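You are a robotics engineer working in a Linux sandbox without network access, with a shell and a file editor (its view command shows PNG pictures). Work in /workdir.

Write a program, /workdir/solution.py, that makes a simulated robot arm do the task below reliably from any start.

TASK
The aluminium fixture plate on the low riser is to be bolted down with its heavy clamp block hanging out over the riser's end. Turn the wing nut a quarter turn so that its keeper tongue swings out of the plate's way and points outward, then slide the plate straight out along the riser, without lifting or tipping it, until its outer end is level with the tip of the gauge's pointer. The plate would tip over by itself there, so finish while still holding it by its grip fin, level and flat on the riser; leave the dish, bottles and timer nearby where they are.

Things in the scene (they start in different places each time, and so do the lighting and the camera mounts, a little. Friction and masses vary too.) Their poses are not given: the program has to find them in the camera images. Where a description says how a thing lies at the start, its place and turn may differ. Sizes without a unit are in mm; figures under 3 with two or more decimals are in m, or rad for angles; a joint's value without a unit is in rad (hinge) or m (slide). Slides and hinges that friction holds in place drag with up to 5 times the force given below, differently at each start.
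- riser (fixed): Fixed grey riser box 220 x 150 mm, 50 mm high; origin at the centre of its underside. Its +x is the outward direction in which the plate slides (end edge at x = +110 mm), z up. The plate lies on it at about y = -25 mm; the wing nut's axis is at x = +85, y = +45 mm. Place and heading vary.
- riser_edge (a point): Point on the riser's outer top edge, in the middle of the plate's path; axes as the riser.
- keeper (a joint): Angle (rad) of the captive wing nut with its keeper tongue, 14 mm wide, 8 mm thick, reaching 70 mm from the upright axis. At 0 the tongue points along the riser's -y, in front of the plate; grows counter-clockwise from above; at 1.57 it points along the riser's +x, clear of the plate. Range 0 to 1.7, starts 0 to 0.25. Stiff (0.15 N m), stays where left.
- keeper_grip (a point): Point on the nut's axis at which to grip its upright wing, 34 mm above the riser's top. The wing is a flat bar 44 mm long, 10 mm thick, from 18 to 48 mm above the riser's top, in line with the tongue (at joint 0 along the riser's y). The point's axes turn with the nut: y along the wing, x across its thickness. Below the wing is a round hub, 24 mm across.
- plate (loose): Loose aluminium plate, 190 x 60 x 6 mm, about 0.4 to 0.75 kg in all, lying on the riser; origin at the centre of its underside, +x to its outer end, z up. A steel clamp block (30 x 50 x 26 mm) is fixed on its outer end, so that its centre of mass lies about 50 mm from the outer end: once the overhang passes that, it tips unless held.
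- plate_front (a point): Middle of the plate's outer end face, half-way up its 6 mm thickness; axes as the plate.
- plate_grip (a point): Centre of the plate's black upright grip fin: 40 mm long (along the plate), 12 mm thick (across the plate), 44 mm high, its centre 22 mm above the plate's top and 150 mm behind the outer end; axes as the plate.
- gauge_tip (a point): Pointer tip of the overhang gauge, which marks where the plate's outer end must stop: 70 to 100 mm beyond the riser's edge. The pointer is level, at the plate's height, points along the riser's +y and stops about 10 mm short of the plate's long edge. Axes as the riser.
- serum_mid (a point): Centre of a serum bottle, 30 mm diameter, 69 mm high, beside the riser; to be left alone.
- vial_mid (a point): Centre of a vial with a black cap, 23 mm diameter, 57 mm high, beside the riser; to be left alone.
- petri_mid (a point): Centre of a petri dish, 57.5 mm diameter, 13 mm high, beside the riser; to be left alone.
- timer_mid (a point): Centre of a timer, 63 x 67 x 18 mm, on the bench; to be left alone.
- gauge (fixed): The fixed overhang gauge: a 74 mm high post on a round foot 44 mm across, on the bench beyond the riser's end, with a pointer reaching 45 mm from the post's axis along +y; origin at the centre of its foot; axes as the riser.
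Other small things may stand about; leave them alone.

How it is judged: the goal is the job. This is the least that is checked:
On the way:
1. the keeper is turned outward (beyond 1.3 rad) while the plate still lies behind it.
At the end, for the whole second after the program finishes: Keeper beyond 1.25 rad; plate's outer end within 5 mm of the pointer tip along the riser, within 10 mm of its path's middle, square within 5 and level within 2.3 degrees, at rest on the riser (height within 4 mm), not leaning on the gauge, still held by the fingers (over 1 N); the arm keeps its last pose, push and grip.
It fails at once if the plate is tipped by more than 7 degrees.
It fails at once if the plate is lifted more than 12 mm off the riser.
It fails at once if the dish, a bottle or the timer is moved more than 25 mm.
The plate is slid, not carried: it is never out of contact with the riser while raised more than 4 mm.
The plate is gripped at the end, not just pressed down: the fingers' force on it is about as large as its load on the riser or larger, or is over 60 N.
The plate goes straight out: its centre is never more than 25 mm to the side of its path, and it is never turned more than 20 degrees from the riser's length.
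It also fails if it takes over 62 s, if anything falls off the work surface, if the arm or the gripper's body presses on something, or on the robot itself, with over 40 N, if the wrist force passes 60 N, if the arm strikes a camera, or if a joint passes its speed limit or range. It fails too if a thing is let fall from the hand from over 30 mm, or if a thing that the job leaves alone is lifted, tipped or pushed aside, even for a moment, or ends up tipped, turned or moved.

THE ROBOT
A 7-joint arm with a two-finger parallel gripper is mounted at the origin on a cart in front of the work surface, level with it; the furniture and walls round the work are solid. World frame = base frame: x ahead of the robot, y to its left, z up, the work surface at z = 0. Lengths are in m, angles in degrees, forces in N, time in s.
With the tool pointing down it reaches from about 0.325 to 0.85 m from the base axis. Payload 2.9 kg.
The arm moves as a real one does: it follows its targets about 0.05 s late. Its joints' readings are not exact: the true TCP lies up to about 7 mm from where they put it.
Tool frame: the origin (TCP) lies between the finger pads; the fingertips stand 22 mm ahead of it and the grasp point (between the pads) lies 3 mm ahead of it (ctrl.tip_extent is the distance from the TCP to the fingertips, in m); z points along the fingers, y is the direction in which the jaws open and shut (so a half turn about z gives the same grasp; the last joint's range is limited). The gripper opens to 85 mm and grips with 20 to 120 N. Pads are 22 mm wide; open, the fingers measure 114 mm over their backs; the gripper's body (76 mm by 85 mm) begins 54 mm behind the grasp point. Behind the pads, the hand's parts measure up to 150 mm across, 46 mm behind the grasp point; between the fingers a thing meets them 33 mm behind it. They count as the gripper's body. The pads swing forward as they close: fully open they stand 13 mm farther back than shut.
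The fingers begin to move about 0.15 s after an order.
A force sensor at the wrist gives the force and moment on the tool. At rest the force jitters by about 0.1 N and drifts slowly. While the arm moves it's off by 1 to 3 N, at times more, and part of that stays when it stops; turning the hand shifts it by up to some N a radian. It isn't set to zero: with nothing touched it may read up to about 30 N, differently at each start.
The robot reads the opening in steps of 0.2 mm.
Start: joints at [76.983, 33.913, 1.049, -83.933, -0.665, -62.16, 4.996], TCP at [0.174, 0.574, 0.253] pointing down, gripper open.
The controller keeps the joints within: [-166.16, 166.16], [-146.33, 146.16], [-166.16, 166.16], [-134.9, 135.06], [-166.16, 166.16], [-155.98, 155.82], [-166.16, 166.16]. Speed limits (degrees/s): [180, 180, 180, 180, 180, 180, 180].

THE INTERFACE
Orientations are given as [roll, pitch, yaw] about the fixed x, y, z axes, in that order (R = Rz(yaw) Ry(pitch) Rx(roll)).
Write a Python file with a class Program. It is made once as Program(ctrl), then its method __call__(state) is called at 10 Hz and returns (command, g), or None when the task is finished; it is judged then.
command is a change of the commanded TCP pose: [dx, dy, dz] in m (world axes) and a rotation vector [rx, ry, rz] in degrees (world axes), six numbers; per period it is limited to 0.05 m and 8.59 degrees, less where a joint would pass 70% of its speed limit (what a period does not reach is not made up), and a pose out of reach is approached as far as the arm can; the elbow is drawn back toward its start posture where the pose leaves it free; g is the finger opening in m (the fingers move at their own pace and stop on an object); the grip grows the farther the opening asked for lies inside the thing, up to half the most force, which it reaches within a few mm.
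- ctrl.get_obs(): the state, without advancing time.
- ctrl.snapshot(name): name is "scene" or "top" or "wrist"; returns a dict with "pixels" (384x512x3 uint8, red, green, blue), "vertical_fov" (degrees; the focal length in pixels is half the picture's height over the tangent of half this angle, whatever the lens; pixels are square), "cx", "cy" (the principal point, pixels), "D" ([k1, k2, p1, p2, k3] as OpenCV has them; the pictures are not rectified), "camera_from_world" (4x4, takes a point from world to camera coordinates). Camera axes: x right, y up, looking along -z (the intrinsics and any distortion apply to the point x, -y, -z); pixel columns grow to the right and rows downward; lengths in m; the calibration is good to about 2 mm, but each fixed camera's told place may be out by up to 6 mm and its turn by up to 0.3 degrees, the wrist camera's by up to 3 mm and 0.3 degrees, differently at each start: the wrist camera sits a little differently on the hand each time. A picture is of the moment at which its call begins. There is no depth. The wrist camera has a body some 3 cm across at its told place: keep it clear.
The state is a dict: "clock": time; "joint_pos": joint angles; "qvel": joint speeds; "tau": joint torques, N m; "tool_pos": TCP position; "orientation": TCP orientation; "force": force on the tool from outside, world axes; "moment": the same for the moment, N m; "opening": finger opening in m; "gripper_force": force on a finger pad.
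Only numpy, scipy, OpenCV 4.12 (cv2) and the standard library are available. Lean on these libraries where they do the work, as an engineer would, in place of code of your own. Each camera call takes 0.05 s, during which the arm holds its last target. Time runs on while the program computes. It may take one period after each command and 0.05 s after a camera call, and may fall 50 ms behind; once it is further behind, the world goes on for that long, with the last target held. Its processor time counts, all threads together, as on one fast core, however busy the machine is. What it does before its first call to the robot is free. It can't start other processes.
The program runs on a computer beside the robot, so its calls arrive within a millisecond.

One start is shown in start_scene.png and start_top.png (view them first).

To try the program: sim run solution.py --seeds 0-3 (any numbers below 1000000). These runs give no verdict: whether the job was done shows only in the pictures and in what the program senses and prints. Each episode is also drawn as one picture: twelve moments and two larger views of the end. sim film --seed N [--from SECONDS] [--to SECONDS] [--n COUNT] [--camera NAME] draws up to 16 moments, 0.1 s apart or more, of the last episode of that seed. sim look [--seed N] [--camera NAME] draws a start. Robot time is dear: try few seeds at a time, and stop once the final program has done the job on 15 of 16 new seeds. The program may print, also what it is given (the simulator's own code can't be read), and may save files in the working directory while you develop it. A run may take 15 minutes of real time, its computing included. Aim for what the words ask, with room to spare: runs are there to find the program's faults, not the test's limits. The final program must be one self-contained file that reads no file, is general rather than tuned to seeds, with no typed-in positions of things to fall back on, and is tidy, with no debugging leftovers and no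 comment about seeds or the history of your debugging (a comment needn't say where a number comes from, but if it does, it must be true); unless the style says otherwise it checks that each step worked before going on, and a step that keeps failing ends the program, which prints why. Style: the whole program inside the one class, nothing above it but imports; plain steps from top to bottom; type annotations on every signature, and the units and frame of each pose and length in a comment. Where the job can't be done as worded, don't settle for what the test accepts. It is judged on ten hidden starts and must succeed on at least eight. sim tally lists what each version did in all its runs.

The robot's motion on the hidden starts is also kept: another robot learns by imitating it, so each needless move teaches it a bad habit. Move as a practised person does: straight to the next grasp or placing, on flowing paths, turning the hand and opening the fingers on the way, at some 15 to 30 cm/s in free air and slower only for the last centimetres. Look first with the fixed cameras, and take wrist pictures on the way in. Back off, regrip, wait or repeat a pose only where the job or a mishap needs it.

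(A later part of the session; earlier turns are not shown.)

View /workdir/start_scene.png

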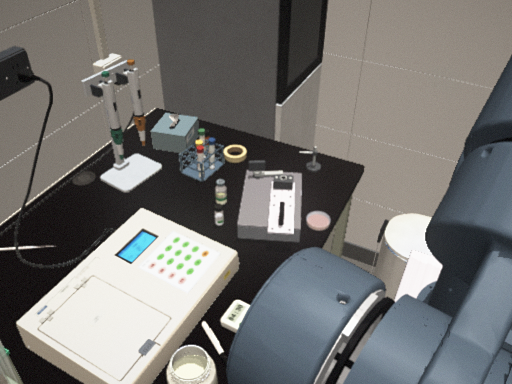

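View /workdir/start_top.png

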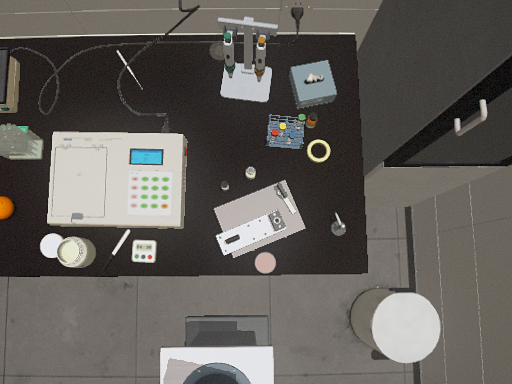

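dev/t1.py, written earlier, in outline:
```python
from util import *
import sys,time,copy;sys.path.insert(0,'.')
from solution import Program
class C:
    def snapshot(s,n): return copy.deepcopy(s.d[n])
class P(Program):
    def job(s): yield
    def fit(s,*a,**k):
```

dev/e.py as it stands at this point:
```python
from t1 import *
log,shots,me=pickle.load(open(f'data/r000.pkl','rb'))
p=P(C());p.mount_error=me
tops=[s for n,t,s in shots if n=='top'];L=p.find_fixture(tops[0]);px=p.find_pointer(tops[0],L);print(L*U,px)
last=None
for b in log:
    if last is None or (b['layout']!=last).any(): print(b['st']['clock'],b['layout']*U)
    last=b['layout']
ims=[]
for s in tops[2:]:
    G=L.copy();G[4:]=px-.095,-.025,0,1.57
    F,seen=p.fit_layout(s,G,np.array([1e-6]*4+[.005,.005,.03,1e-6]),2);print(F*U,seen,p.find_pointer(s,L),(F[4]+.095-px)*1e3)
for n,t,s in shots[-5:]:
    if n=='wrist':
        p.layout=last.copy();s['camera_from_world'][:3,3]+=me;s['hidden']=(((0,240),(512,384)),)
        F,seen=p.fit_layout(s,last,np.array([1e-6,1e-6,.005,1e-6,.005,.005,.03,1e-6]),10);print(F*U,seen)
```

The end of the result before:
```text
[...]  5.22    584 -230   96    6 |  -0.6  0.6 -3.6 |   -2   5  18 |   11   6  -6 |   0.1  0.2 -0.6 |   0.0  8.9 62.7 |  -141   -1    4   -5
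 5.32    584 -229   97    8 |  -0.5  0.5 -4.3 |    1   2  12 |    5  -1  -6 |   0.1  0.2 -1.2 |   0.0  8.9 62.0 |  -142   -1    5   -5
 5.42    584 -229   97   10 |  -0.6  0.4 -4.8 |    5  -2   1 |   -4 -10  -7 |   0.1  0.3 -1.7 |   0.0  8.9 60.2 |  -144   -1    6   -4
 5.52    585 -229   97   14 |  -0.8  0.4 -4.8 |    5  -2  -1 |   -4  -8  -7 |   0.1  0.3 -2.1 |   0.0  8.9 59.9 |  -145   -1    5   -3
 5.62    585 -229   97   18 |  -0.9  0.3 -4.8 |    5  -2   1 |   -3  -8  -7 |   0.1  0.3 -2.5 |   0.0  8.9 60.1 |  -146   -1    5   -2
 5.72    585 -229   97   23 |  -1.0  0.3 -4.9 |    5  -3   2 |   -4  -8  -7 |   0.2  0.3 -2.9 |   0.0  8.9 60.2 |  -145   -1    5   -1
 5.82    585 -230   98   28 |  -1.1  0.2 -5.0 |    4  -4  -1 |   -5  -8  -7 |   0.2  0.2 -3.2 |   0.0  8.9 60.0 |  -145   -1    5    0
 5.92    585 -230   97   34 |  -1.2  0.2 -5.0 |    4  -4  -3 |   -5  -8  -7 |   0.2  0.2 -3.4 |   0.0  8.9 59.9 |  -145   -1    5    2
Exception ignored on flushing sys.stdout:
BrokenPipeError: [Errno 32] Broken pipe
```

```bash
cd /workdir; cat > dev/e.py <<'E'
from t1 import *
ims=[]
for k in range(int(sys.argv[1]),int(sys.argv[2])+1):
    log,shots,me=pickle.load(open(f'data/r{k:03d}.pkl','rb'))
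    p=P(C());tops=[s for n,t,s in shots if n=='top'];p.overview=L=p.find_fixture(tops[0]);px=p.find_pointer(tops[0])
    bm=p.map_block(tops[0],p.block_top(L),0);sc=[]
    for s in tops[2:]:
        sc.append(round(float(cv2.matchTemplate(p.map_block(s,np.array([px-.03,-.025,.082]),70),bm,cv2.TM_CCOEFF_NORMED).max()),2))
    X,Y=np.meshgrid(np.arange(px-.07,px+.03,.00025),np.arange(.02,-.11,-.00025))
    im=cv2.remap(tops[-1]['pixels'],p.project(tops[-1],p.place(np.stack([X,Y,0*X+.055],-1),L[:4])).astype('f4'),None,cv2.INTER_CUBIC)[...,::-1].copy()
    g=im.mean(2);rows=(Y[:,0]<-.050)&(Y[:,0]>-.054);prof=g[rows].mean(0);i=np.argmin(np.gradient(prof)[240:])+240
    print(k,sc,'edge-pointer',round((X[0,i]-px)*1e3,1))
    for x,c in ((280,(0,255,0)),(260,(0,0,255)),(300,(0,0,255))): im[::4,x]=c
    ims.append(im[:520,:400])
cv2.imwrite('pics/z.png',np.vstack([np.hstack(ims[:5]),np.hstack(ims[5:10])]))
E
python3 dev/e.py 4 13
```

View /workdir/pics/z.png

```bash
cd /workdir; cat solution.py; awk 'length>100{print FILENAME": "FNR}' solution.py
```

```text
4 [0.78, 0.76, 0.74] edge-pointer 1.5
5 [0.9, 0.9, 0.9] edge-pointer 1.8
6 [0.72, 0.7, 0.68] edge-pointer 1.0
7 [0.71, 0.73, 0.73] edge-pointer 1.5
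8 [0.89, 0.88, 0.88] edge-pointer 1.5
9 [0.79, 0.79, 0.79] edge-pointer 0.8
10 [0.72, 0.7, 0.69] edge-pointer -0.2
11 [0.73, 0.73, 0.75] edge-pointer 1.0
12 [0.75, 0.74, 0.76] edge-pointer 2.0
13 [0.83, 0.82, 0.82] edge-pointer 1.3
```

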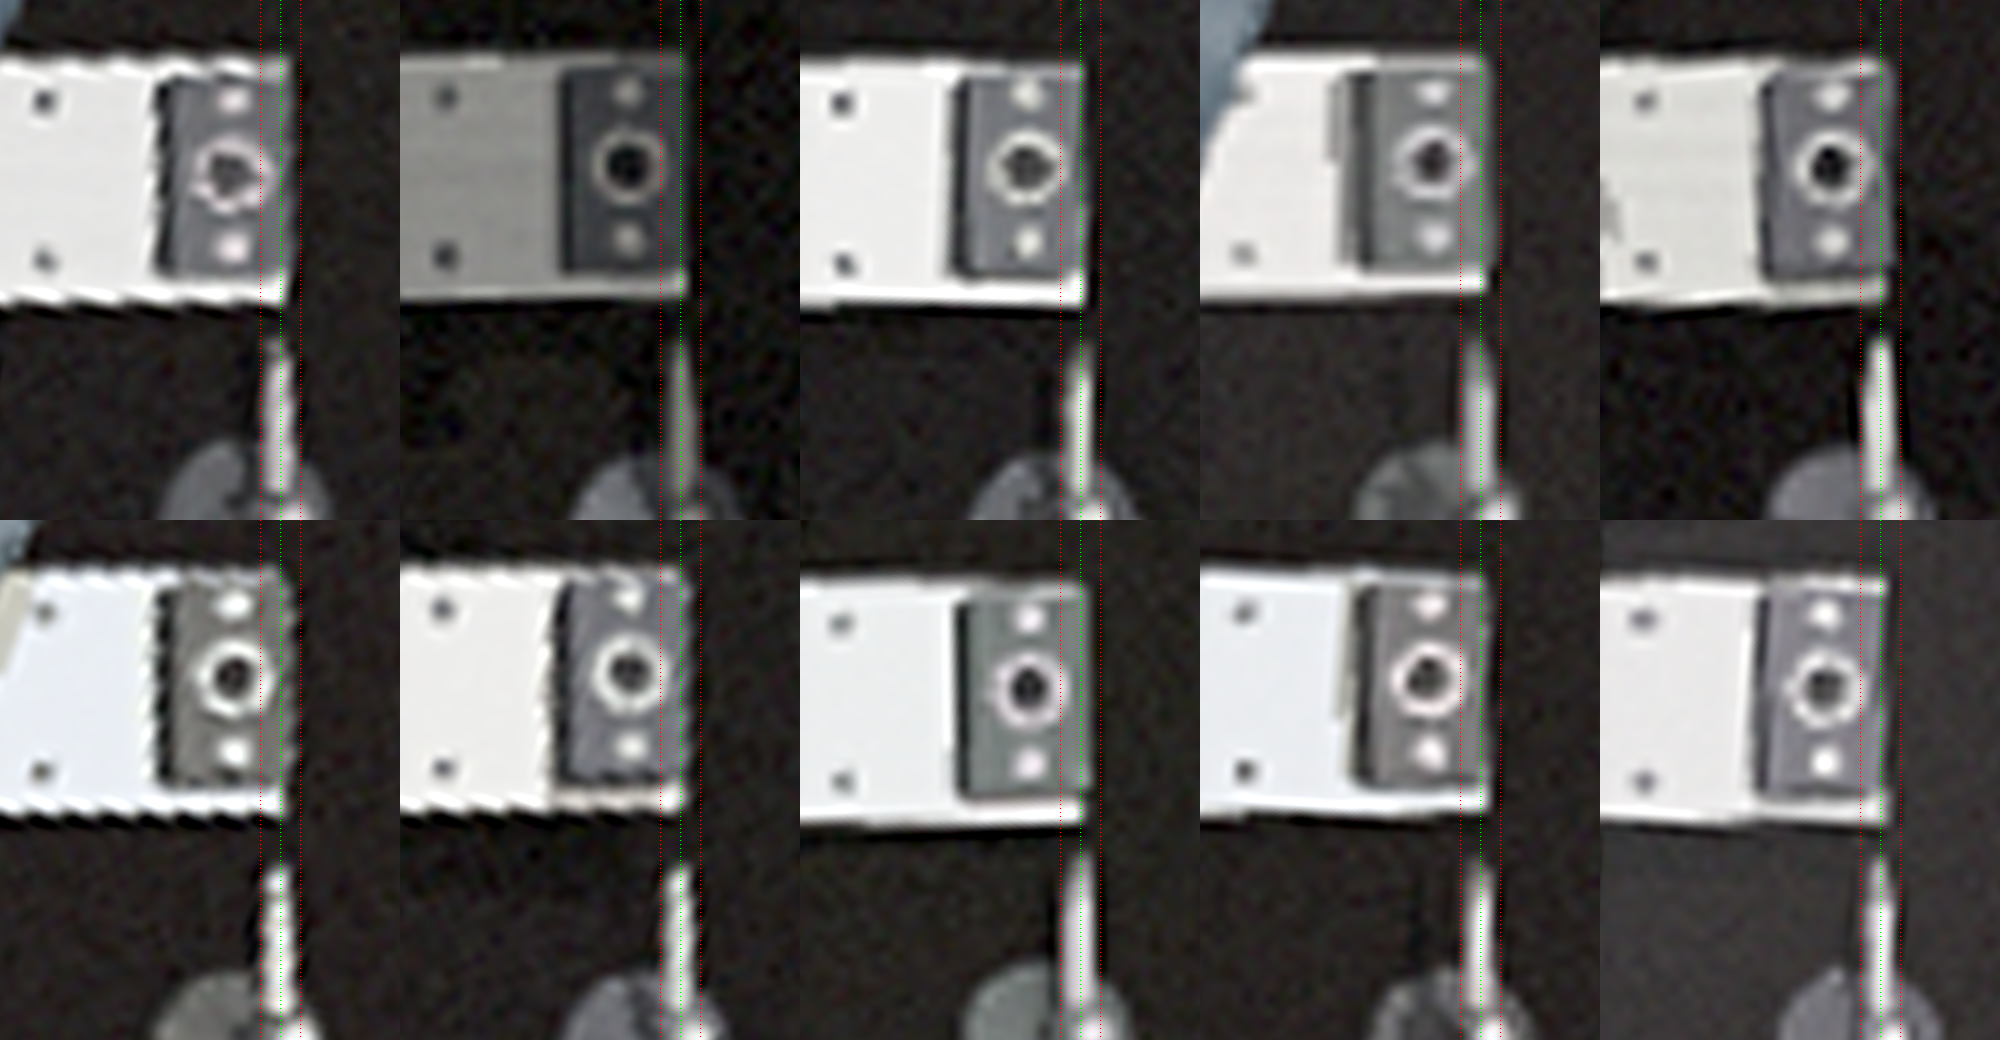

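```text
from collections.abc import Callable, Generator, Iterator, Sequence
from typing import Any

import cv2
import numpy as np
from scipy.interpolate import BPoly
from scipy.optimize import least_squares
from scipy.spatial.transform import Rotation


class Program:
    """Turn the keeper outward, then slide the plate out to the gauge and hold it there.

    Lengths are in m, angles in rad, forces in N and times in s unless a comment says otherwise.
    A pose is [x, y, z, yaw], in the world frame unless a comment says otherwise; the hand always
    points straight down. A layout is the riser's pose (world frame), then the plate's x, y and
    yaw (riser frame), then the keeper's angle.
    """

    Command = tuple[np.ndarray, float]  # TCP change (m, degrees; world axes), finger opening (m)

    PLATE_X, PLATE_Y, PLATE_YAW, KEEPER = 4, 5, 6, 7  # places in a layout
    TRIES = 3
    MAP_CELL = 0.0005  # m, in the maps of the clamp block

    # The fixture.
    RISER_TOP, PLATE_TOP, BLOCK_TOP = 0.050, 0.056, 0.082  # m, riser frame, z
    NUT_X, NUT_Y = 0.085, 0.045  # m, riser frame: the nut's axis
    PATH_Y = -0.025  # m, riser frame: the middle of the plate's path
    FIN_X, BLOCK_X, FRONT_X = -0.055, 0.078, 0.095  # m, plate frame: fin, clamp block, outer end
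    WING_THICKNESS, FIN_THICKNESS = 0.010, 0.012  # m

    # The robot.
    PERIOD = 0.1  # s
    LAG = 0.55  # periods by which the arm follows its target
    SLACK = 0.003  # m of upward command that the shoulder's friction swallows after a descent
    START = (0.174, 0.574, 0.253)  # m, world frame: the TCP target that the arm starts with
    OPEN, SHUT = 0.042, 0.0  # m, finger openings
    WING_GRIP_Z = 0.098  # m, riser frame: TCP height that keeps the fingertips above the hub
    FIN_GRIP_Z = 0.088  # m, riser frame: TCP height that keeps them above the plate
    GIVE = 4e-5  # m per N and period by which the hand gives way while it grips
    PRESS = 10.0  # N down on the fin: enough to keep the overhanging plate flat
    # Corners (column, row) of the parts of the wrist picture that the half-open fingers hide.
    FINGER_BOXES = (((215, 235), (280, 384)), ((150, 295), (305, 384)), ((80, 330), (512, 384)),
                    ((355, 235), (420, 384)), ((355, 285), (512, 384)))

    def __init__(self, ctrl: Any) -> None:
        self.ctrl = ctrl
        self.steps = self.job()
        self.state: dict = {}
        self.aim = np.zeros(4)  # TCP pose last commanded
        self.track = np.zeros(4)  # TCP pose that the slide has got to
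        self.stride = np.zeros(4)  # its last change
        self.layout = np.zeros(8)  # the fixture where the arm's own readings put it
        self.overview = np.zeros(8)  # the fixture where the top camera saw it at the start
        self.block_map = np.zeros(0)  # how the clamp block's top looked at the start
        self.free_force = np.zeros(3)  # N, world axes: the wrist's reading with nothing touched
        self.mount_error = np.zeros(3)  # m, wrist camera's axes

    def __call__(self, state: dict) -> Command | None:
        self.state = state
        try:
            return next(self.steps, None)
        except RuntimeError as problem:
            print(f"Stopped: {problem}.")
            return None

    # ---------------------------------------------------------------- the job

    def job(self) -> Iterator[Command]:
        # 1. Find the fixture and the gauge's pointer from above.
        self.aim = np.append(self.START, self.tool_pose()[3])
        self.calibrate_wrist_camera()
        shot = self.ctrl.snapshot("top")
        self.overview = self.find_fixture(shot)
        self.layout = self.overview.copy()
        self.block_map = self.map_block(shot, self.block_top(self.overview), margin=0)
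        stop_x = self.find_pointer(shot) - self.FRONT_X  # m, riser frame: the plate's goal

        # 2. Turn the keeper outward, take hold of the fin and see that the way is clear.
        for _ in range(self.TRIES):
            yield from self.take_hold("wing", self.wing_grip, self.WING_THICKNESS, self.SLACK)
            yield from self.turn_keeper()
            yield from self.release()
            yield from self.take_hold("fin", self.fin_grip, self.FIN_THICKNESS, 0)
            self.layout[self.KEEPER] = self.find_keeper(self.ctrl.snapshot("top"), self.overview)
            if self.layout[self.KEEPER] > 1.4:
                break
            yield from self.release()
        else:
            raise RuntimeError("the keeper does not turn outward")

        # 3. Slide the plate out in one stroke, whose last part is aimed by the top camera.
        self.layout[self.PLATE_X:self.KEEPER] = stop_x, self.PATH_Y, 0
        goal = self.fin_grip()
        self.track = self.tool_pose()
        stroke = self.ease(np.linspace(0, 1, 29))
        yield from self.slide(goal, stroke[:21])
        miss = self.measure_miss(goal)
        if miss is not None:
            goal[:3] = self.state["tool_pos"] - self.to_world_axes(miss)
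        yield from self.slide(goal, stroke[20:])

        # 4. See that it rests at the pointer, and finish with the fin still held.
        for _ in range(self.TRIES):
            yield from self.settle(goal)
            miss = self.measure_miss(goal)
            if miss is None:
                raise RuntimeError("holding the plate, but its end is not to be seen at the gauge")
            if abs(miss[0]) < 0.0025 and abs(miss[1]) < 0.005:
                print(f"Done: keeper at {self.layout[self.KEEPER]:.2f} rad, plate's end "
                      f"{miss[0] * 1000:+.1f} mm from the pointer and {miss[1] * 1000:+.1f} mm "
                      f"from its path's middle, pressed down with {self.load()[2]:.0f} N.")
                return
            goal[:3] = self.state["tool_pos"] - self.to_world_axes(miss)
        raise RuntimeError("the plate does not come to rest at the pointer")

    def wing_grip(self) -> np.ndarray:
        """Return the TCP pose that grips the wing, with the camera opposite the tongue."""
        return self.poses(self.layout)[2] + [0, 0, self.WING_GRIP_Z, np.pi / 2]

    def fin_grip(self) -> np.ndarray:
        """Return the TCP pose that grips the fin, with the camera towards the plate's inner end."""
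        plate = self.poses(self.layout)[1]
        return np.append(self.place((self.FIN_X, 0, self.FIN_GRIP_Z), plate), plate[3] + np.pi)

    # ---------------------------------------------------------------- moving

    def take_hold(self, name: str, target: Callable[[], np.ndarray], thickness: float,
                  slack: float) -> Iterator[Command]:
        """Go to the target TCP pose and grip the upright bar of this thickness (m) there.

        As the fingers close the arm's target rises by slack (m), so that it does not bear down.
        """
        for _ in range(self.TRIES):
            if not (yield from self.travel(target)):
                print(f"The fingers bumped into something on the way down to the {name}.")
                continue
            self.free_force = self.state["force"].copy()
            yield self.move(np.array([0, 0, slack, 0]), self.SHUT)
            for _ in range(8):
                yield self.move(self.give_way(0), self.SHUT)
                if self.holding(thickness):
                    return
            print(f"The fingers missed the {name}.")
            yield from self.release()
        raise RuntimeError(f"cannot get hold of the {name}")

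    def travel(self, target: Callable[[], np.ndarray]) -> Generator[Command, None, bool]:
        """Fly one curve down onto the target TCP pose, which wrist pictures refine on the way.

        Returns False if the fingers meet something on the way down.
        """
        start, goal = self.aim.copy(), target()
        from_above = start[2] > goal[2] + 0.1
        looks = [0.27, 0.08] if from_above else [0.07]  # m still to go at each wrist picture
        cruise = 0.29 if from_above else 0.22  # m/s
        up = np.array([0, 0, 1])
        shares = np.linspace(0, 1, 200)
        share, speed = 0.0, 0.0
        while share < 1:
            goal += 0.6 * (target() - goal)
            if from_above:
                bends = goal[:3] + 0.20 * up, goal[:3] + 0.17 * up  # m, world frame
            else:
                bends = start[:3] + 0.07 * up, goal[:3] + 0.08 * up
            curve = BPoly(np.array([start[:3], *bends, goal[:3]])[:, None], [0, 1])
            chords = np.linalg.norm(np.diff(curve(shares), axis=0), axis=1)
            lengths = np.append(0, chords.cumsum())  # m along the curve
            done = np.interp(share, shares, lengths)
            left = lengths[-1] - done

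            if left > 0.045:  # the fingertips are still above everything
                self.free_force = self.state["force"].copy()
            elif looks:
                raise RuntimeError("the wrist pictures do not match the fixture")
            elif self.load()[2] > 15:
                return False
            if looks and left < looks[0] and self.look_from_wrist():
                looks.pop(0)

            speed = min(speed + 0.06, cruise, 0.02 + 2.5 * left)
            done += speed * self.PERIOD
            share = np.interp(done, lengths, shares)
            turn = self.between(start, goal)[3] * self.ease(done / (0.8 * lengths[-1]))
            opening = self.OPEN if left > 0.006 else self.SHUT  # the pads land just after the hand
            yield self.move(np.append(curve(share), start[3] + turn) - self.aim, opening)
        return True

    def turn_keeper(self) -> Iterator[Command]:
        """Turn the gripped wing until the tongue points outward, letting the nut lead the TCP."""
        self.layout[self.KEEPER] = np.pi / 2
        turn = self.between(self.aim, self.wing_grip())[3]
        for part in np.diff(self.ease(np.linspace(0, 1, 21))):
            yield self.move(self.give_way(0) + [0, 0, 0, turn * part], self.SHUT)

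    def release(self) -> Iterator[Command]:
        """Open the fingers until they have let go."""
        for _ in range(10):
            yield self.move(self.give_way(0), self.OPEN)
            if self.state["gripper_force"] < 10:
                return
        raise RuntimeError("the fingers do not let go")

    def slide(self, goal: np.ndarray, stroke: Sequence[float]) -> Iterator[Command]:
        """Slide the gripped plate, pressing it down, through part of a stroke to a TCP pose.

        stroke lists the share of the whole way (0 to 1) that is done after each period. In
        contact the joints' friction holds the TCP some mm off its target, so that is fed back.
        """
        for before, after in zip(stroke, stroke[1:]):
            behind = self.between(self.tool_pose(), self.track - self.LAG * self.stride)
            self.stride = self.between(self.track, goal) * (after - before) / (1 - before)
            self.track = self.track + self.stride
            change = self.stride + 0.3 * behind
            change[2] = self.give_way(self.PRESS)[2]
            yield self.move(change, self.SHUT)
            if not self.holding(self.FIN_THICKNESS):
                raise RuntimeError("the fin has slipped out of the fingers")
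            if np.linalg.norm(self.load()[:2]) > 35:
                raise RuntimeError("something is in the plate's way")

    def settle(self, goal: np.ndarray) -> Iterator[Command]:
        """Close what is left of the way to a TCP pose, until the plate is pressed down there."""
        for _ in range(30):
            off = abs(self.to_riser_axes(self.state["tool_pos"] - goal[:3]))
            if off[0] < 0.0015 and off[1] < 0.003 and abs(self.load()[2] - self.PRESS) < 5:
                return
            yield from self.slide(goal, (0, 0.5))
        raise RuntimeError("the hand does not settle with the plate pressed onto the riser")

    def give_way(self, press: float) -> np.ndarray:
        """Return the change of TCP pose that eases the load towards a pure downward press (N)."""
        return np.append(self.GIVE * (self.load() - [0, 0, press]), 0)

    def load(self) -> np.ndarray:
        """Return the force of contact on the hand (N, world axes)."""
        return self.state["force"] - self.free_force

    def tool_pose(self) -> np.ndarray:
        """Return the TCP pose that the arm reports."""
        return np.append(self.state["tool_pos"], np.radians(self.state["orientation"][2]))

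    def holding(self, thickness: float) -> bool:
        """Return whether the pads are firmly and flat on a bar of this thickness (m)."""
        return self.state["gripper_force"] > 30 and abs(self.state["opening"] - thickness) < 0.003

    def move(self, change: np.ndarray, opening: float) -> Command:
        """Return the command for a change of the TCP pose and a finger opening (m)."""
        self.aim = self.aim + change
        return np.r_[change[:3], 0, 0, np.degrees(change[3])], opening

    @staticmethod
    def ease(share: np.ndarray | float) -> np.ndarray | float:
        """Map 0..1 to 0..1 with a gentle start and stop."""
        return (1 - np.cos(np.pi * np.minimum(share, 1))) / 2

    @staticmethod
    def between(start: np.ndarray, end: np.ndarray) -> np.ndarray:
        """Return the change from one pose to another, turning the shorter way round."""
        change = end - start
        change[3] = (change[3] + np.pi) % (2 * np.pi) - np.pi
        return change

    def to_world_axes(self, shift: np.ndarray) -> np.ndarray:
        """Turn a shift (m) from the riser's axes into the world's."""
        return self.place(shift, (0, 0, 0, self.layout[3]))

    def to_riser_axes(self, shift: np.ndarray) -> np.ndarray:
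        """Turn a shift (m) from the world's axes into the riser's."""
        return self.place(shift, (0, 0, 0, -self.layout[3]))

    # ---------------------------------------------------------------- seeing

    def find_fixture(self, shot: dict) -> np.ndarray:
        """Search a top picture for the riser with the plate on it, and return the layout."""
        cell, half = 0.005, 32  # m per map cell; the template's half size in cells
        x, y = np.meshgrid(np.arange(0.15, 1.0, cell), np.arange(-0.7, 0.7, cell), indexing="ij")
        grid = np.stack([x, y, np.full_like(x, self.PLATE_TOP)], -1)  # m, world frame
        bench = self.sample(self.shade(shot) ** 2, self.project(shot, grid))
        patch = (np.mgrid[-half:half + 1, -half:half + 1, 0:1][..., 0] * cell).transpose(1, 2, 0)
        plate_x = -0.035  # m, riser frame: roughly where the plate lies behind the keeper
        # Centre and size (m, riser frame) and brightness of surround, riser, plate, fin, block.
        parts = [((0, 0), (0.26, 0.18), 0.0), ((0, 0), (0.22, 0.15), 0.65),
                 ((plate_x, self.PATH_Y), (0.19, 0.06), 1.0),
                 ((plate_x + self.FIN_X, self.PATH_Y), (0.04, 0.012), 0.1),
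                 ((plate_x + self.BLOCK_X, self.PATH_Y), (0.03, 0.05), 0.5)]
        best, pose = 0.0, np.zeros(4)
        for heading in np.radians(np.arange(-180, 180, 6)):
            local = self.place(patch, (0, 0, 0, -heading))[..., :2]
            template = np.full(local.shape[:2], -1, np.float32)
            for centre, size, brightness in parts:
                template[(2 * abs(local - centre) < size).all(-1)] = brightness
            scores = cv2.matchTemplate(bench, template, cv2.TM_CCOEFF_NORMED,
                                       mask=(template >= 0).astype(np.float32))
            _, score, _, (column, row) = cv2.minMaxLoc(np.nan_to_num(scores, posinf=0, neginf=0))
            if score > best:
                best, pose = score, np.r_[grid[row + half, column + half, :2], 0, heading]
        if best < 0.7:
            raise RuntimeError("the riser is not to be seen in the top picture")
        layout = np.r_[pose, plate_x, self.PATH_Y, 0, 0.125]
        spread = np.array([0.01, 0.01, 1e-6, 0.1, 0.01, 0.005, 0.05, 0.1])
        layout, seen = self.fit_layout(shot, layout, spread, search=2)
        if seen < 0.5:
            raise RuntimeError("the fixture's edges do not match the top picture")
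        layout[self.KEEPER] = self.find_keeper(shot, layout)
        return layout

    def find_keeper(self, shot: dict, layout: np.ndarray) -> float:
        """Return the keeper angle whose outline fits the picture best."""
        shade = self.shade(shot)
        angles = np.arange(-0.04, 1.75, 0.02)
        scores = []
        for angle in angles:
            trial = np.r_[layout[:self.KEEPER], angle]
            edges = self.assemble(trial, self.outlines(shot, trial))[2]
            pixels, normals = self.edge_pixels(shot, edges)
            scores.append(self.contrast(shade, pixels[None], normals).clip(-2, 2).mean())
        return float(angles[np.argmax(scores)])

    def find_pointer(self, shot: dict) -> float:
        """Return the x of the gauge's pointer (m, riser frame): a bright bar on the dark bench."""
        xs = np.arange(0.160, 0.230, 0.0005)
        x, y = np.meshgrid(xs, np.linspace(-0.083, -0.071, 7))
        strip = self.place(np.stack([x, y, np.full_like(x, 0.053)], -1), self.overview[:4])
        profile = self.sample(self.shade(shot), self.project(shot, strip)).mean(0)
        profile -= np.median(profile)
        if profile.max() < 2:
            raise RuntimeError("the gauge's pointer is not to be seen in the top picture")
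        weights = (profile - profile.max() / 3).clip(0) * (abs(xs - xs[profile.argmax()]) < 0.008)
        return float(np.average(xs, weights=weights))

    def block_top(self, layout: np.ndarray) -> np.ndarray:
        """Return the middle of the clamp block's top (m, riser frame)."""
        x, y, yaw = layout[self.PLATE_X:self.KEEPER]
        return self.place((self.BLOCK_X, 0, self.BLOCK_TOP), (x, y, 0, yaw))

    def map_block(self, shot: dict, centre: np.ndarray, margin: int) -> np.ndarray:
        """Map a top picture, along the riser's axes, where the block's top would be at centre.

        centre is in m in the riser frame; margin adds map cells all round.
        """
        cells = np.mgrid[-24 - margin:25 + margin, -44 - margin:45 + margin, 0:1][..., 0]
        points = self.place(centre + cells.transpose(1, 2, 0) * self.MAP_CELL, self.overview[:4])
        shade = self.shade(shot)
        detail = shade - cv2.GaussianBlur(shade, (0, 0), 2)  # takes out broad shadows
        return self.sample(detail, self.project(shot, points))

    def measure_miss(self, goal: np.ndarray) -> np.ndarray | None:
        """Return how far the plate's outer end is off its stop (m, riser axes), or None if hidden.

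        The layout holds the plate's place at the stop, and goal is the TCP pose meant for it.
        """
        stop = self.block_top(self.layout)
        expected = self.to_riser_axes(self.state["tool_pos"] - goal[:3]) * [1, 1, 0]
        margin = 30
        view = self.map_block(self.ctrl.snapshot("top"), stop + expected, margin)
        scores = cv2.matchTemplate(view, self.block_map, cv2.TM_CCOEFF_NORMED)
        _, score, _, (column, row) = cv2.minMaxLoc(scores)
        if score < 0.5:
            return None
        return expected + np.array([row - margin, column - margin, 0]) * self.MAP_CELL

    def calibrate_wrist_camera(self) -> None:
        """Measure how the wrist camera sits from the black faces of the fully open pads."""
        shot = self.ctrl.snapshot("wrist")
        tool = Rotation.from_euler("xyz", self.state["orientation"], degrees=True).as_matrix()
        edges = []
        for side in (-1, 1):  # m, tool frame: each face's near edge, tip and far edge
            for ends in ([(0.0109, 0.0438, -0.022), (0.0109, 0.0438, 0.004)],
                         [(0.008, 0.0427, 0.0074), (-0.008, 0.0427, 0.0074)],
                         [(-0.0109, 0.0427, 0.004), (-0.0109, 0.0427, -0.015)]):
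                edges.append(self.edge(*(np.array(ends) * [1, side, 1])[::-side], spacing=0.002))
        pads = np.concatenate(edges) @ tool.T + self.state["tool_pos"]

        def shifted(shift: np.ndarray) -> np.ndarray:
            return pads + shift

        shift, seen = self.fit(shot, shifted, np.zeros(3), np.full(3, 0.003), search=10)
        if seen > 0.6:
            self.mount_error = shot["camera_from_world"][:3, :3] @ shift
        else:
            print("The pads are hard to see: going on with the wrist camera's told place.")

    def look_from_wrist(self) -> bool:
        """Update the layout from a wrist picture; return whether the picture matched it."""
        shot = self.ctrl.snapshot("wrist")
        shot["camera_from_world"] = shot["camera_from_world"].copy()
        shot["camera_from_world"][:3, 3] += self.mount_error
        shot["hidden"] = self.FINGER_BOXES
        spread = np.array([0.01, 0.01, 0.005, 0.02, 0.0005, 0.0005, 0.01, 0.03])
        layout, seen = self.fit_layout(shot, self.layout, spread, search=20)
        if seen > 0.4:
            self.layout = layout
        return seen > 0.4

    def fit_layout(self, shot: dict, layout: np.ndarray, spread: np.ndarray,
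                   search: int) -> tuple[np.ndarray, float]:
        """Fit the fixture's outlines to a picture; arguments and result as for fit."""
        outlines = self.outlines(shot, layout)

        def edges(trial: np.ndarray) -> np.ndarray:
            return np.concatenate(self.assemble(trial, outlines))

        return self.fit(shot, edges, layout, spread, search)

    def fit(self, shot: dict, model: Callable[[np.ndarray], np.ndarray], guess: np.ndarray,
            spread: np.ndarray, search: int) -> tuple[np.ndarray, float]:
        """Fit the edges (world frame) that model makes of some values to a picture's edges.

        spread is how far each value may be from its guess, search how many pixels the whole may
        be off. Returns the values and the share of the edges in view that were found.
        """
        shade = self.shade(shot)
        pixels, normals = self.edge_pixels(shot, model(guess))
        shifts = np.mgrid[-search:search + 1:2, -search:search + 1:2].reshape(2, -1).T
        in_view = self.in_view(shot, pixels)
        if in_view.sum() < 30:
            return guess, 0.0
        contrast = self.contrast(shade, pixels[in_view] + shifts[:, None], normals[in_view])
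        scores = contrast.clip(0, 2).sum(1)
        pixels = pixels + shifts[scores.argmax()]
        values = guess
        for reach in (4, 3, 2):  # pixels to either side of each edge
            in_view = self.in_view(shot, pixels)
            offsets = np.arange(-reach, reach + 0.1, 0.25)
            rise = self.contrast(shade ** 2, pixels + offsets[:, None, None] * normals, normals)
            peak = offsets[rise.argmax(0)]
            found = in_view & (rise.max(0) > 8) & (abs(peak) < reach)
            targets = pixels + peak[:, None] * normals

            def misfit(step: np.ndarray) -> np.ndarray:
                moved = self.project(shot, model(guess + step * spread)[found, 0])
                across = ((moved - targets[found]) * normals[found]).sum(1)  # pixels
                return np.r_[np.arctan(across / (reach / 2)), step]  # stray edges count little

            result = least_squares(misfit, (values - guess) / spread, ftol=1e-3, max_nfev=8)
            values = guess + result.x * spread
            pixels, normals = self.edge_pixels(shot, model(values))
        return values, float((abs(result.fun[:-len(guess)]) < 0.8).sum() / max(in_view.sum(), 30))

    def outlines(self, shot: dict, layout: np.ndarray) -> list[np.ndarray]:
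        """Return the edges of riser, plate and keeper, each in its own frame, as shot sees them."""
        eye = np.linalg.inv(shot["camera_from_world"])[:3, 3]  # m, world frame
        eyes = [self.place(eye - pose[:3], (0, 0, 0, -pose[3])) for pose in self.poses(layout)]
        riser = (self.box(eyes[0], (0, 0), (0.220, 0.150), (self.RISER_TOP,) * 2, dark=False)
                 + self.box(eyes[0], (0, 0), (0.220, 0.150), (0, self.RISER_TOP), dark=False))
        plate = (self.box(eyes[1], (0, 0), (0.190, 0.060), (self.PLATE_TOP,) * 2, dark=False)
                 + self.box(eyes[1], (self.FIN_X, 0), (0.040, 0.012), (self.PLATE_TOP, 0.100),
                            dark=True)
                 + self.box(eyes[1], (self.BLOCK_X, 0), (0.030, 0.050),
                            (self.PLATE_TOP, self.BLOCK_TOP), dark=True))
        tongue = self.box(eyes[2], (0, -0.048), (0.014, 0.044), (0.059, 0.059), dark=False)
        wing = self.box(eyes[2], (0, 0), (0.010, 0.044), (0.068, 0.098), dark=True)
        return [np.concatenate(part) for part in (riser, plate, tongue[1::2] + wing[1::2])]

    def assemble(self, layout: np.ndarray, outlines: list[np.ndarray]) -> list[np.ndarray]:
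        """Put the outlines of riser, plate and keeper into the world frame."""
        return [self.place(part, pose) for part, pose in zip(outlines, self.poses(layout))]

    def poses(self, layout: np.ndarray) -> list[np.ndarray]:
        """Return the poses of riser, plate and keeper, all with the origin at bench height."""
        riser = layout[:4]
        plate = self.place((layout[self.PLATE_X], layout[self.PLATE_Y], 0), riser)
        nut = self.place((self.NUT_X, self.NUT_Y, 0), riser)
        return [riser, np.append(plate, riser[3] + layout[self.PLATE_YAW]),
                np.append(nut, riser[3] + layout[self.KEEPER])]

    def box(self, eye: np.ndarray, centre: tuple, size: tuple, heights: tuple,
            dark: bool) -> list[np.ndarray]:
        """Return an upright box's outline on its -y, +x, +y and -x sides (m, all in one frame).

        A side that faces the eye is outlined at the lower of the heights, any other at the upper.
        """
        corners = np.array([(-1, -1), (1, -1), (1, 1), (-1, 1)]) * size / 2 + centre
        sides = []
        for start, end, outward in zip(corners, np.roll(corners, -1, 0),
                                       ((0, -1), (1, 0), (0, 1), (-1, 0))):
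            z = heights[0] if (eye[:2] - start) @ outward > 0 else heights[1]
            ends = (end, start) if dark else (start, end)
            sides.append(self.edge(np.append(ends[0], z), np.append(ends[1], z), spacing=0.004))
        return sides

    @staticmethod
    def edge(start: np.ndarray, end: np.ndarray, spacing: float) -> np.ndarray:
        """Return short steps (n x 2 x 3, m) along an edge that has its brighter side to the left."""
        count = round(np.linalg.norm(end - start) / spacing)
        shares = np.arange(1, count)[:, None] / count + [0, 0.01]
        return start + shares[..., None] * (end - start)

    def edge_pixels(self, shot: dict, edges: np.ndarray) -> tuple[np.ndarray, np.ndarray]:
        """Return the edges' pixels and their unit normals towards the brighter side."""
        pixels = self.project(shot, edges)
        along = pixels[:, 1] - pixels[:, 0]
        return pixels[:, 0], along[:, ::-1] * [1, -1] / np.linalg.norm(along, axis=1)[:, None]

    @staticmethod
    def in_view(shot: dict, pixels: np.ndarray) -> np.ndarray:
        """Return which pixels lie inside the picture and outside the shot's hidden boxes."""
        free = ((pixels > 5) & (pixels < np.array(shot["pixels"].shape[1::-1]) - 5)).all(1)
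        for low, high in shot.get("hidden", ()):
            free &= ~((pixels > low) & (pixels < high)).all(1)
        return free

    def contrast(self, shade: np.ndarray, pixels: np.ndarray, normals: np.ndarray) -> np.ndarray:
        """Return the rise in shade along the normals at each of the pixels."""
        return self.sample(shade, pixels + normals) - self.sample(shade, pixels - normals)

    @staticmethod
    def shade(shot: dict) -> np.ndarray:
        """Return the square root of the grey level, in which edges in shadow still stand out."""
        grey = cv2.cvtColor(shot["pixels"], cv2.COLOR_RGB2GRAY).astype(np.float32)
        return np.sqrt(cv2.GaussianBlur(grey, (0, 0), 0.6))

    @staticmethod
    def sample(image: np.ndarray, pixels: np.ndarray) -> np.ndarray:
        return cv2.remap(image, pixels.astype(np.float32), None, cv2.INTER_LINEAR,
                         borderMode=cv2.BORDER_REPLICATE)

    @staticmethod
    def project(shot: dict, points: np.ndarray) -> np.ndarray:
        """Return the pixels (column, row) of points (m, world frame); the lenses bend radially."""
        view = shot["camera_from_world"]
        local = points @ view[:3, :3].T + view[:3, 3]
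        ray = local[..., :2] / local[..., 2:] * [-1, 1]
        r2 = (ray ** 2).sum(-1, keepdims=True)
        k1, k2, _, _, k3 = shot["D"]
        focal = len(shot["pixels"]) / 2 / np.tan(np.radians(shot["vertical_fov"]) / 2)
        return focal * ray * (1 + r2 * (k1 + r2 * (k2 + r2 * k3))) + [shot["cx"], shot["cy"]]

    @staticmethod
    def place(points: np.ndarray | tuple, pose: np.ndarray | tuple) -> np.ndarray:
        """Take points (m) from the frame that has the given pose to the frame it is given in."""
        cos, sin = np.cos(pose[3]), np.sin(pose[3])
        return np.asarray(points) @ np.array([[cos, sin, 0], [-sin, cos, 0], [0, 0, 1]]) + pose[:3]
solution.py: 486
```

```bash
cd /workdir; python3 - <<'E'
s=open('solution.py').read()
s=s.replace("along an edge that has its brighter side to the left.","along an edge whose brighter side is to the left.")
s=s.replace('''        """Return the keeper angle whose''','''        """Return the keeper angle (rad) whose''')
s=s.replace('''        layout = np.r_[pose, plate_x, self.PATH_Y, 0, 0.125]
        spread = np.array([0.01, 0.01, 1e-6, 0.1, 0.01, 0.005, 0.05, 0.1])
''','''        layout = np.r_[pose, plate_x, self.PATH_Y, 0, 0.125]
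        spread = np.array([0.01, 0.01, 1e-6, 0.1, 0.01, 0.005, 0.05, 0.1])  # m, rad; z is known
''')
s=s.replace("0.0005, 0.0005, 0.01, 0.03])","0.0005, 0.0005, 0.01, 0.03])  # m, rad")
s=s.replace('''        xs = np.arange(0.160, 0.230, 0.0005)
        x, y = np.meshgrid(xs, np.linspace(-0.083, -0.071, 7))
''','''        xs = np.arange(0.160, 0.230, 0.0005)  # m, riser frame: where the pointer may be
        x, y = np.meshgrid(xs, np.linspace(-0.083, -0.071, 7))  # m, riser frame: near its tip
''')
s=s.replace('''        margin = 30
''','''        margin = 30  # map cells
''')
s=s.replace('''        riser = (self.box(eyes[0]''','''        # Each box: centre (x, y), size (x, y) and lower and upper z, in m.
        riser = (self.box(eyes[0]''')
s=s.replace('''            speed = min(speed + 0.06, cruise, 0.02 + 2.5 * left)
''','''            speed = min(speed + 0.06, cruise, 0.02 + 2.5 * left)  # m/s
''')
s=s.replace('''            if abs(miss[0]) < 0.0025 and abs(miss[1]) < 0.005:
''','''            if abs(miss[0]) < 0.0025 and abs(miss[1]) < 0.005:  # m, along and across the riser
''')
s=s.replace('''            off = abs(self.to_riser_axes(self.state["tool_pos"] - goal[:3]))
''','''            off = abs(self.to_riser_axes(self.state["tool_pos"] - goal[:3]))  # m
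''')
s=s.replace('''        goal = self.fin_grip()
''','''        goal = self.fin_grip()  # TCP pose with the plate at its stop
''')
s=s.replace('''pixels: np.ndarray) -> np.ndarray:
        return cv2.remap''','''pixels: np.ndarray) -> np.ndarray:
        """Return the image's values at pixels (rows x columns x 2) that need not be whole."""
        return cv2.remap''')
s=s.replace('''        shift, seen = self.fit(shot, shifted''','''        shift, seen = self.fit(shot, shifted''').replace('''@ tool.T + self.state["tool_pos"]
''','''@ tool.T + self.state["tool_pos"]  # m, world frame
''')
open('solution.py','w').write(s)
E
cat > dev/k.py <<'E'
from t1 import *
for k in range(1,14):
    log,shots,me=pickle.load(open(f'data/r{k:03d}.pkl','rb'))
    p=P(C());tops=[s for n,t,s in shots if n=='top'];L=p.find_fixture(tops[0]);o=[]
    for s in tops[:2]:
        sh=p.shade(s);A=np.arange(-.04,1.75,.02);S=[]
        for a in A:
            t=np.r_[L[:7],a];px,n=p.edge_pixels(s,p.assemble(t,p.outlines(s,t))[2]);S.append(p.contrast(sh,px[None],n).clip(-2,2).mean())
        S=np.array(S);b=A[S.argmax()];o.append(f'{b:.2f} {S.max():.2f} vs {S[abs(A-b)>.2].max():.2f}')
    print(k,o)
E
python3 dev/k.py
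cat solution.py > dev/fault.py; cat >> dev/fault.py <<'E'
Base=Program
class Program(Base):
    n=0;m=0
    def turn_keeper(s):
        s.n+=1
        if s.n>1: print('second turn from',s.layout[7]); yield from super().turn_keeper(); return
        for part in np.diff(s.ease(np.linspace(0,1,21))): yield s.move(s.give_way(0)+[0,0,0,1.1*part],s.SHUT)
        s.layout[7]=np.pi/2
    def measure_miss(s,g):
        r=super().measure_miss(g);s.m+=1;print(s.state['clock'],r)
        return r+[.005,0,0] if s.m==1 else r
E
sim run dev/fault.py --seeds 12
```

```text
1 ['0.20 1.62 vs 0.66', '1.60 1.88 vs 0.57']
2 ['0.08 1.65 vs 0.76', '1.62 1.85 vs 0.80']
3 ['0.14 1.39 vs 0.44', '1.52 1.93 vs 0.47']
4 ['0.06 1.40 vs 0.87', '1.54 2.00 vs 0.29']
5 ['0.14 1.39 vs 0.44', '1.52 1.92 vs 0.52']
6 ['0.10 1.58 vs 0.65', '1.60 1.94 vs 0.64']
7 ['0.16 1.54 vs 0.80', '1.58 1.96 vs 0.57']
8 ['0.02 1.66 vs 0.51', '1.56 1.78 vs 0.18']
9 ['0.24 1.81 vs 0.74', '1.60 1.97 vs 0.75']
10 ['0.22 1.65 vs 0.78', '1.60 1.97 vs 1.00']
11 ['0.18 1.67 vs 0.72', '1.62 1.94 vs 0.92']
12 ['0.04 1.65 vs 0.65', '1.54 1.99 vs 0.24']
13 ['0.28 1.74 vs 0.65', '1.60 1.99 vs 0.84']
seed 12: ran (20.38 s, 0.38 s of it while the program computed)
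  peaks (forces smoothed over 0.04 s; joint_speed as a share of its limit): {'wrist_N': 29.42, 'joint_speed': 0.24}
  printed:
    second turn from 1.1789398890313927
    17.8333 [-0.03224972 -0.00160562  0.        ]
    18.6833 [-0.00547316 -0.00051523  0.        ]
    19.0333 [-0.0011172   0.00013997  0.        ]
    Done: keeper at 1.62 rad, plate's end -1.1 mm from the pointer and +0.1 mm from its path's middle, pressed down with 12 N.
seed 12 drawn, picture: /workdir/pics/film_31_12.png
1 run
```

```bash
cd /workdir; awk 'length>100{print FILENAME": "FNR}' solution.py; sim run solution.py --seeds 1000-1007
```

```text
seed 1000: ran (13.42 s, 0.42 s of it while the program computed)
  peaks (forces smoothed over 0.04 s; joint_speed as a share of its limit): {'wrist_N': 26.65, 'joint_speed': 0.29}
  printed:
    Done: keeper at 1.58 rad, plate's end -0.3 mm from the pointer and -0.1 mm from its path's middle, pressed down with 10 N.
seed 1001: ran (13.52 s, 0.42 s of it while the program computed)
  peaks (forces smoothed over 0.04 s; joint_speed as a share of its limit): {'wrist_N': 24.38, 'joint_speed': 0.32}
  printed:
    Done: keeper at 1.60 rad, plate's end -0.4 mm from the pointer and +2.6 mm from its path's middle, pressed down with 12 N.
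seed 1002: ran (13.62 s, 0.42 s of it while the program computed)
  peaks (forces smoothed over 0.04 s; joint_speed as a share of its limit): {'wrist_N': 20.26, 'joint_speed': 0.31}
  printed:
    Done: keeper at 1.60 rad, plate's end +1.1 mm from the pointer and -0.2 mm from its path's middle, pressed down with 9 N.
seed 1003: ran (13.52 s, 0.42 s of it while the program computed)
  peaks (forces smoothed over 0.04 s; joint_speed as a share of its limit): {'wrist_N': 16.53, 'joint_speed': 0.29}
  printed:
    Done: keeper at 1.60 rad, plate's end -0.3 mm from the pointer and +0.0 mm from its path's middle, pressed down with 12 N.
seed 1004: ran (13.52 s, 0.42 s of it while the program computed)
  peaks (forces smoothed over 0.04 s; joint_speed as a share of its limit): {'wrist_N': 24.27, 'joint_speed': 0.29}
  printed:
    Done: keeper at 1.60 rad, plate's end -1.0 mm from the pointer and +2.6 mm from its path's middle, pressed down with 13 N.
seed 1005: ran (13.37 s, 0.47 s of it while the program computed)
  peaks (forces smoothed over 0.04 s; joint_speed as a share of its limit): {'wrist_N': 27.49, 'joint_speed': 0.28}
  printed:
    Done: keeper at 1.60 rad, plate's end +0.3 mm from the pointer and -0.6 mm from its path's middle, pressed down with 11 N.
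seed 1006: ran (13.4 s, 0.4 s of it while the program computed)
  peaks (forces smoothed over 0.04 s; joint_speed as a share of its limit): {'wrist_N': 27.96, 'joint_speed': 0.28}
  printed:
    Done: keeper at 1.56 rad, plate's end -0.3 mm from the pointer and -0.5 mm from its path's middle, pressed down with 10 N.
seed 1007: ran (13.35 s, 0.45 s of it while the program computed)
  peaks (forces smoothed over 0.04 s; joint_speed as a share of its limit): {'wrist_N': 27.23, 'joint_speed': 0.29}
  printed:
    Done: keeper at 1.60 rad, plate's end -0.2 mm from the pointer and -0.1 mm from its path's middle, pressed down with 11 N.
seed 1000 drawn, picture: /workdir/pics/film_39_1000.png
seed 1001 drawn, picture: /workdir/pics/film_39_1001.png
seed 1002 drawn, picture: /workdir/pics/film_39_1002.png
seed 1003 drawn, picture: /workdir/pics/film_39_1003.png
seed 1004 drawn, picture: /workdir/pics/film_39_1004.png
seed 1005 drawn, picture: /workdir/pics/film_39_1005.png
seed 1006 drawn, picture: /workdir/pics/film_39_1006.png
seed 1007 drawn, picture: /workdir/pics/film_39_1007.png
8 run
```

```bash
cd /workdir; sim run solution.py --seeds 1008-1015 | grep -v drawn; sim tally; python3 - <<'E'
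import cv2,glob,numpy as np
ims=[]
for s in range(1000,1016):
    im=cv2.imread(glob.glob(f'pics/film_*_{s}.png')[0]);t=cv2.resize(im[675+140:675+330,600+270:600+450],None,fx=1.5,fy=1.5,interpolation=cv2.INTER_CUBIC)
    w=cv2.resize(im[675+120:675+450,220:460],(207,285));x=np.hstack([t,(255*(w/255)**.7).astype('u1')]);cv2.putText(x,str(s),(5,20),0,.6,(0,255,0),1);ims.append(x)
cv2.imwrite('pics/z.png',np.vstack([np.hstack(ims[i:i+4]) for i in range(0,16,4)]))
E
```

View /workdir/pics/z.png

```text
seed 1008: ran (13.32 s, 0.42 s of it while the program computed)
  peaks (forces smoothed over 0.04 s; joint_speed as a share of its limit): {'wrist_N': 26.31, 'joint_speed': 0.27}
  printed:
    Done: keeper at 1.56 rad, plate's end -0.9 mm from the pointer and +2.0 mm from its path's middle, pressed down with 13 N.
seed 1009: ran (13.51 s, 0.41 s of it while the program computed)
  peaks (forces smoothed over 0.04 s; joint_speed as a share of its limit): {'wrist_N': 18.58, 'joint_speed': 0.28}
  printed:
    Done: keeper at 1.58 rad, plate's end +0.0 mm from the pointer and +2.3 mm from its path's middle, pressed down with 9 N.
seed 1010: ran (13.43 s, 0.43 s of it while the program computed)
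  peaks (forces smoothed over 0.04 s; joint_speed as a share of its limit): {'wrist_N': 29.28, 'joint_speed': 0.28}
  printed:
    Done: keeper at 1.60 rad, plate's end +0.2 mm from the pointer and +2.3 mm from its path's middle, pressed down with 13 N.
seed 1011: ran (13.43 s, 0.43 s of it while the program computed)
  peaks (forces smoothed over 0.04 s; joint_speed as a share of its limit): {'wrist_N': 27.28, 'joint_speed': 0.32}
  printed:
    Done: keeper at 1.58 rad, plate's end -0.2 mm from the pointer and -1.0 mm from its path's middle, pressed down with 10 N.
seed 1012: ran (13.66 s, 0.46 s of it while the program computed)
  peaks (forces smoothed over 0.04 s; joint_speed as a share of its limit): {'wrist_N': 17.72, 'joint_speed': 0.31}
  printed:
    Done: keeper at 1.60 rad, plate's end -0.6 mm from the pointer and +0.3 mm from its path's middle, pressed down with 11 N.
seed 1013: ran (13.52 s, 0.42 s of it while the program computed)
  peaks (forces smoothed over 0.04 s; joint_speed as a share of its limit): {'wrist_N': 20.06, 'joint_speed': 0.29}
  printed:
    Done: keeper at 1.50 rad, plate's end -0.2 mm from the pointer and -0.5 mm from its path's middle, pressed down with 11 N.
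seed 1014: ran (13.49 s, 0.39 s of it while the program computed)
  peaks (forces smoothed over 0.04 s; joint_speed as a share of its limit): {'wrist_N': 25.74, 'joint_speed': 0.3}
  printed:
    Done: keeper at 1.56 rad, plate's end -0.1 mm from the pointer and +0.8 mm from its path's middle, pressed down with 12 N.
seed 1015: ran (13.62 s, 0.42 s of it while the program computed)
  peaks (forces smoothed over 0.04 s; joint_speed as a share of its limit): {'wrist_N': 21.82, 'joint_speed': 0.33}
  printed:
    Done: keeper at 1.60 rad, plate's end -0.2 mm from the pointer and +0.4 mm from its path's middle, pressed down with 11 N.
8 run
version 1, dev/grab.py: 12 runs, on seeds 0-11; peak wrist force 1 N, highest fall 0 mm, largest shift of a thing to be left alone 0 mm
version 2, dev/fly.py: 2 runs, on seeds 0-1; peak wrist force 0 N, highest fall 0 mm, largest shift of a thing to be left alone 0 mm
version 3, dev/fly.py: 2 runs, on seeds 0-1; peak wrist force 8 N, highest fall 0 mm, largest shift of a thing to be left alone 0 mm
version 4, dev/logged.py: 1 runs, on seeds 0; peak wrist force 30 N, highest fall 0 mm, largest shift of a thing to be left alone 0 mm
version 5, dev/logged.py: 3 runs, on seeds 0-2; peak wrist force 24 N, highest fall 0 mm, largest shift of a thing to be left alone 0 mm
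version 6, dev/logged.py: 3 runs, on seeds 2-3,7; peak wrist force 41 N, highest fall 0 mm, largest shift of a thing to be left alone 0 mm
version 7, dev/logged.py: 4 runs, on seeds 8-11; peak wrist force 36 N, highest fall 0 mm, largest shift of a thing to be left alone 0 mm
version 8, dev/logged.py: 3 runs, on seeds 4-6; peak wrist force 29 N, highest fall 0 mm, largest shift of a thing to be left alone 0 mm
version 9, dev/fault.py: 1 runs, on seeds 12; peak wrist force 29 N, highest fall 0 mm, largest shift of a thing to be left alone 0 mm
version 10, solution.py as it stands: 16 runs, on seeds 1000-1015; peak wrist force 29 N, highest fall 0 mm, largest shift of a thing to be left alone 0 mm
```

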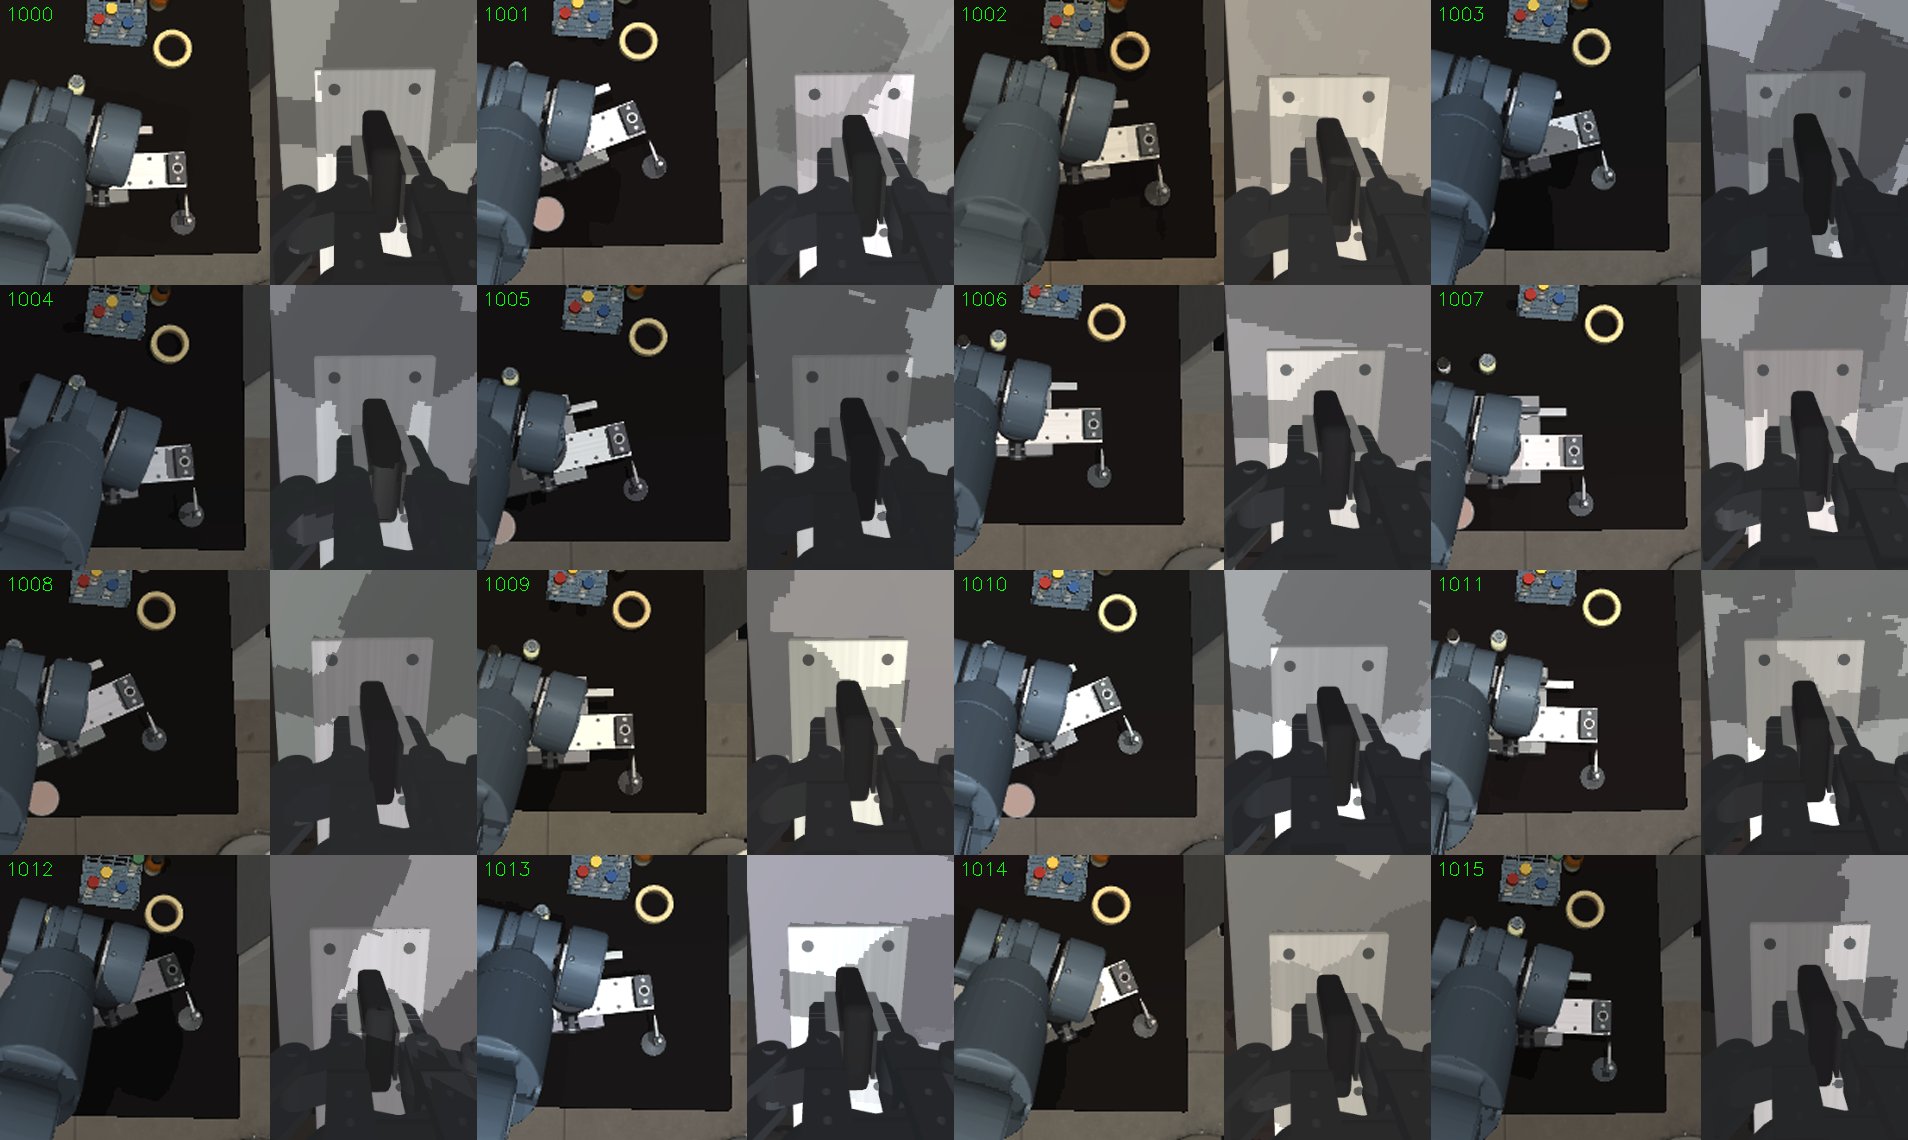

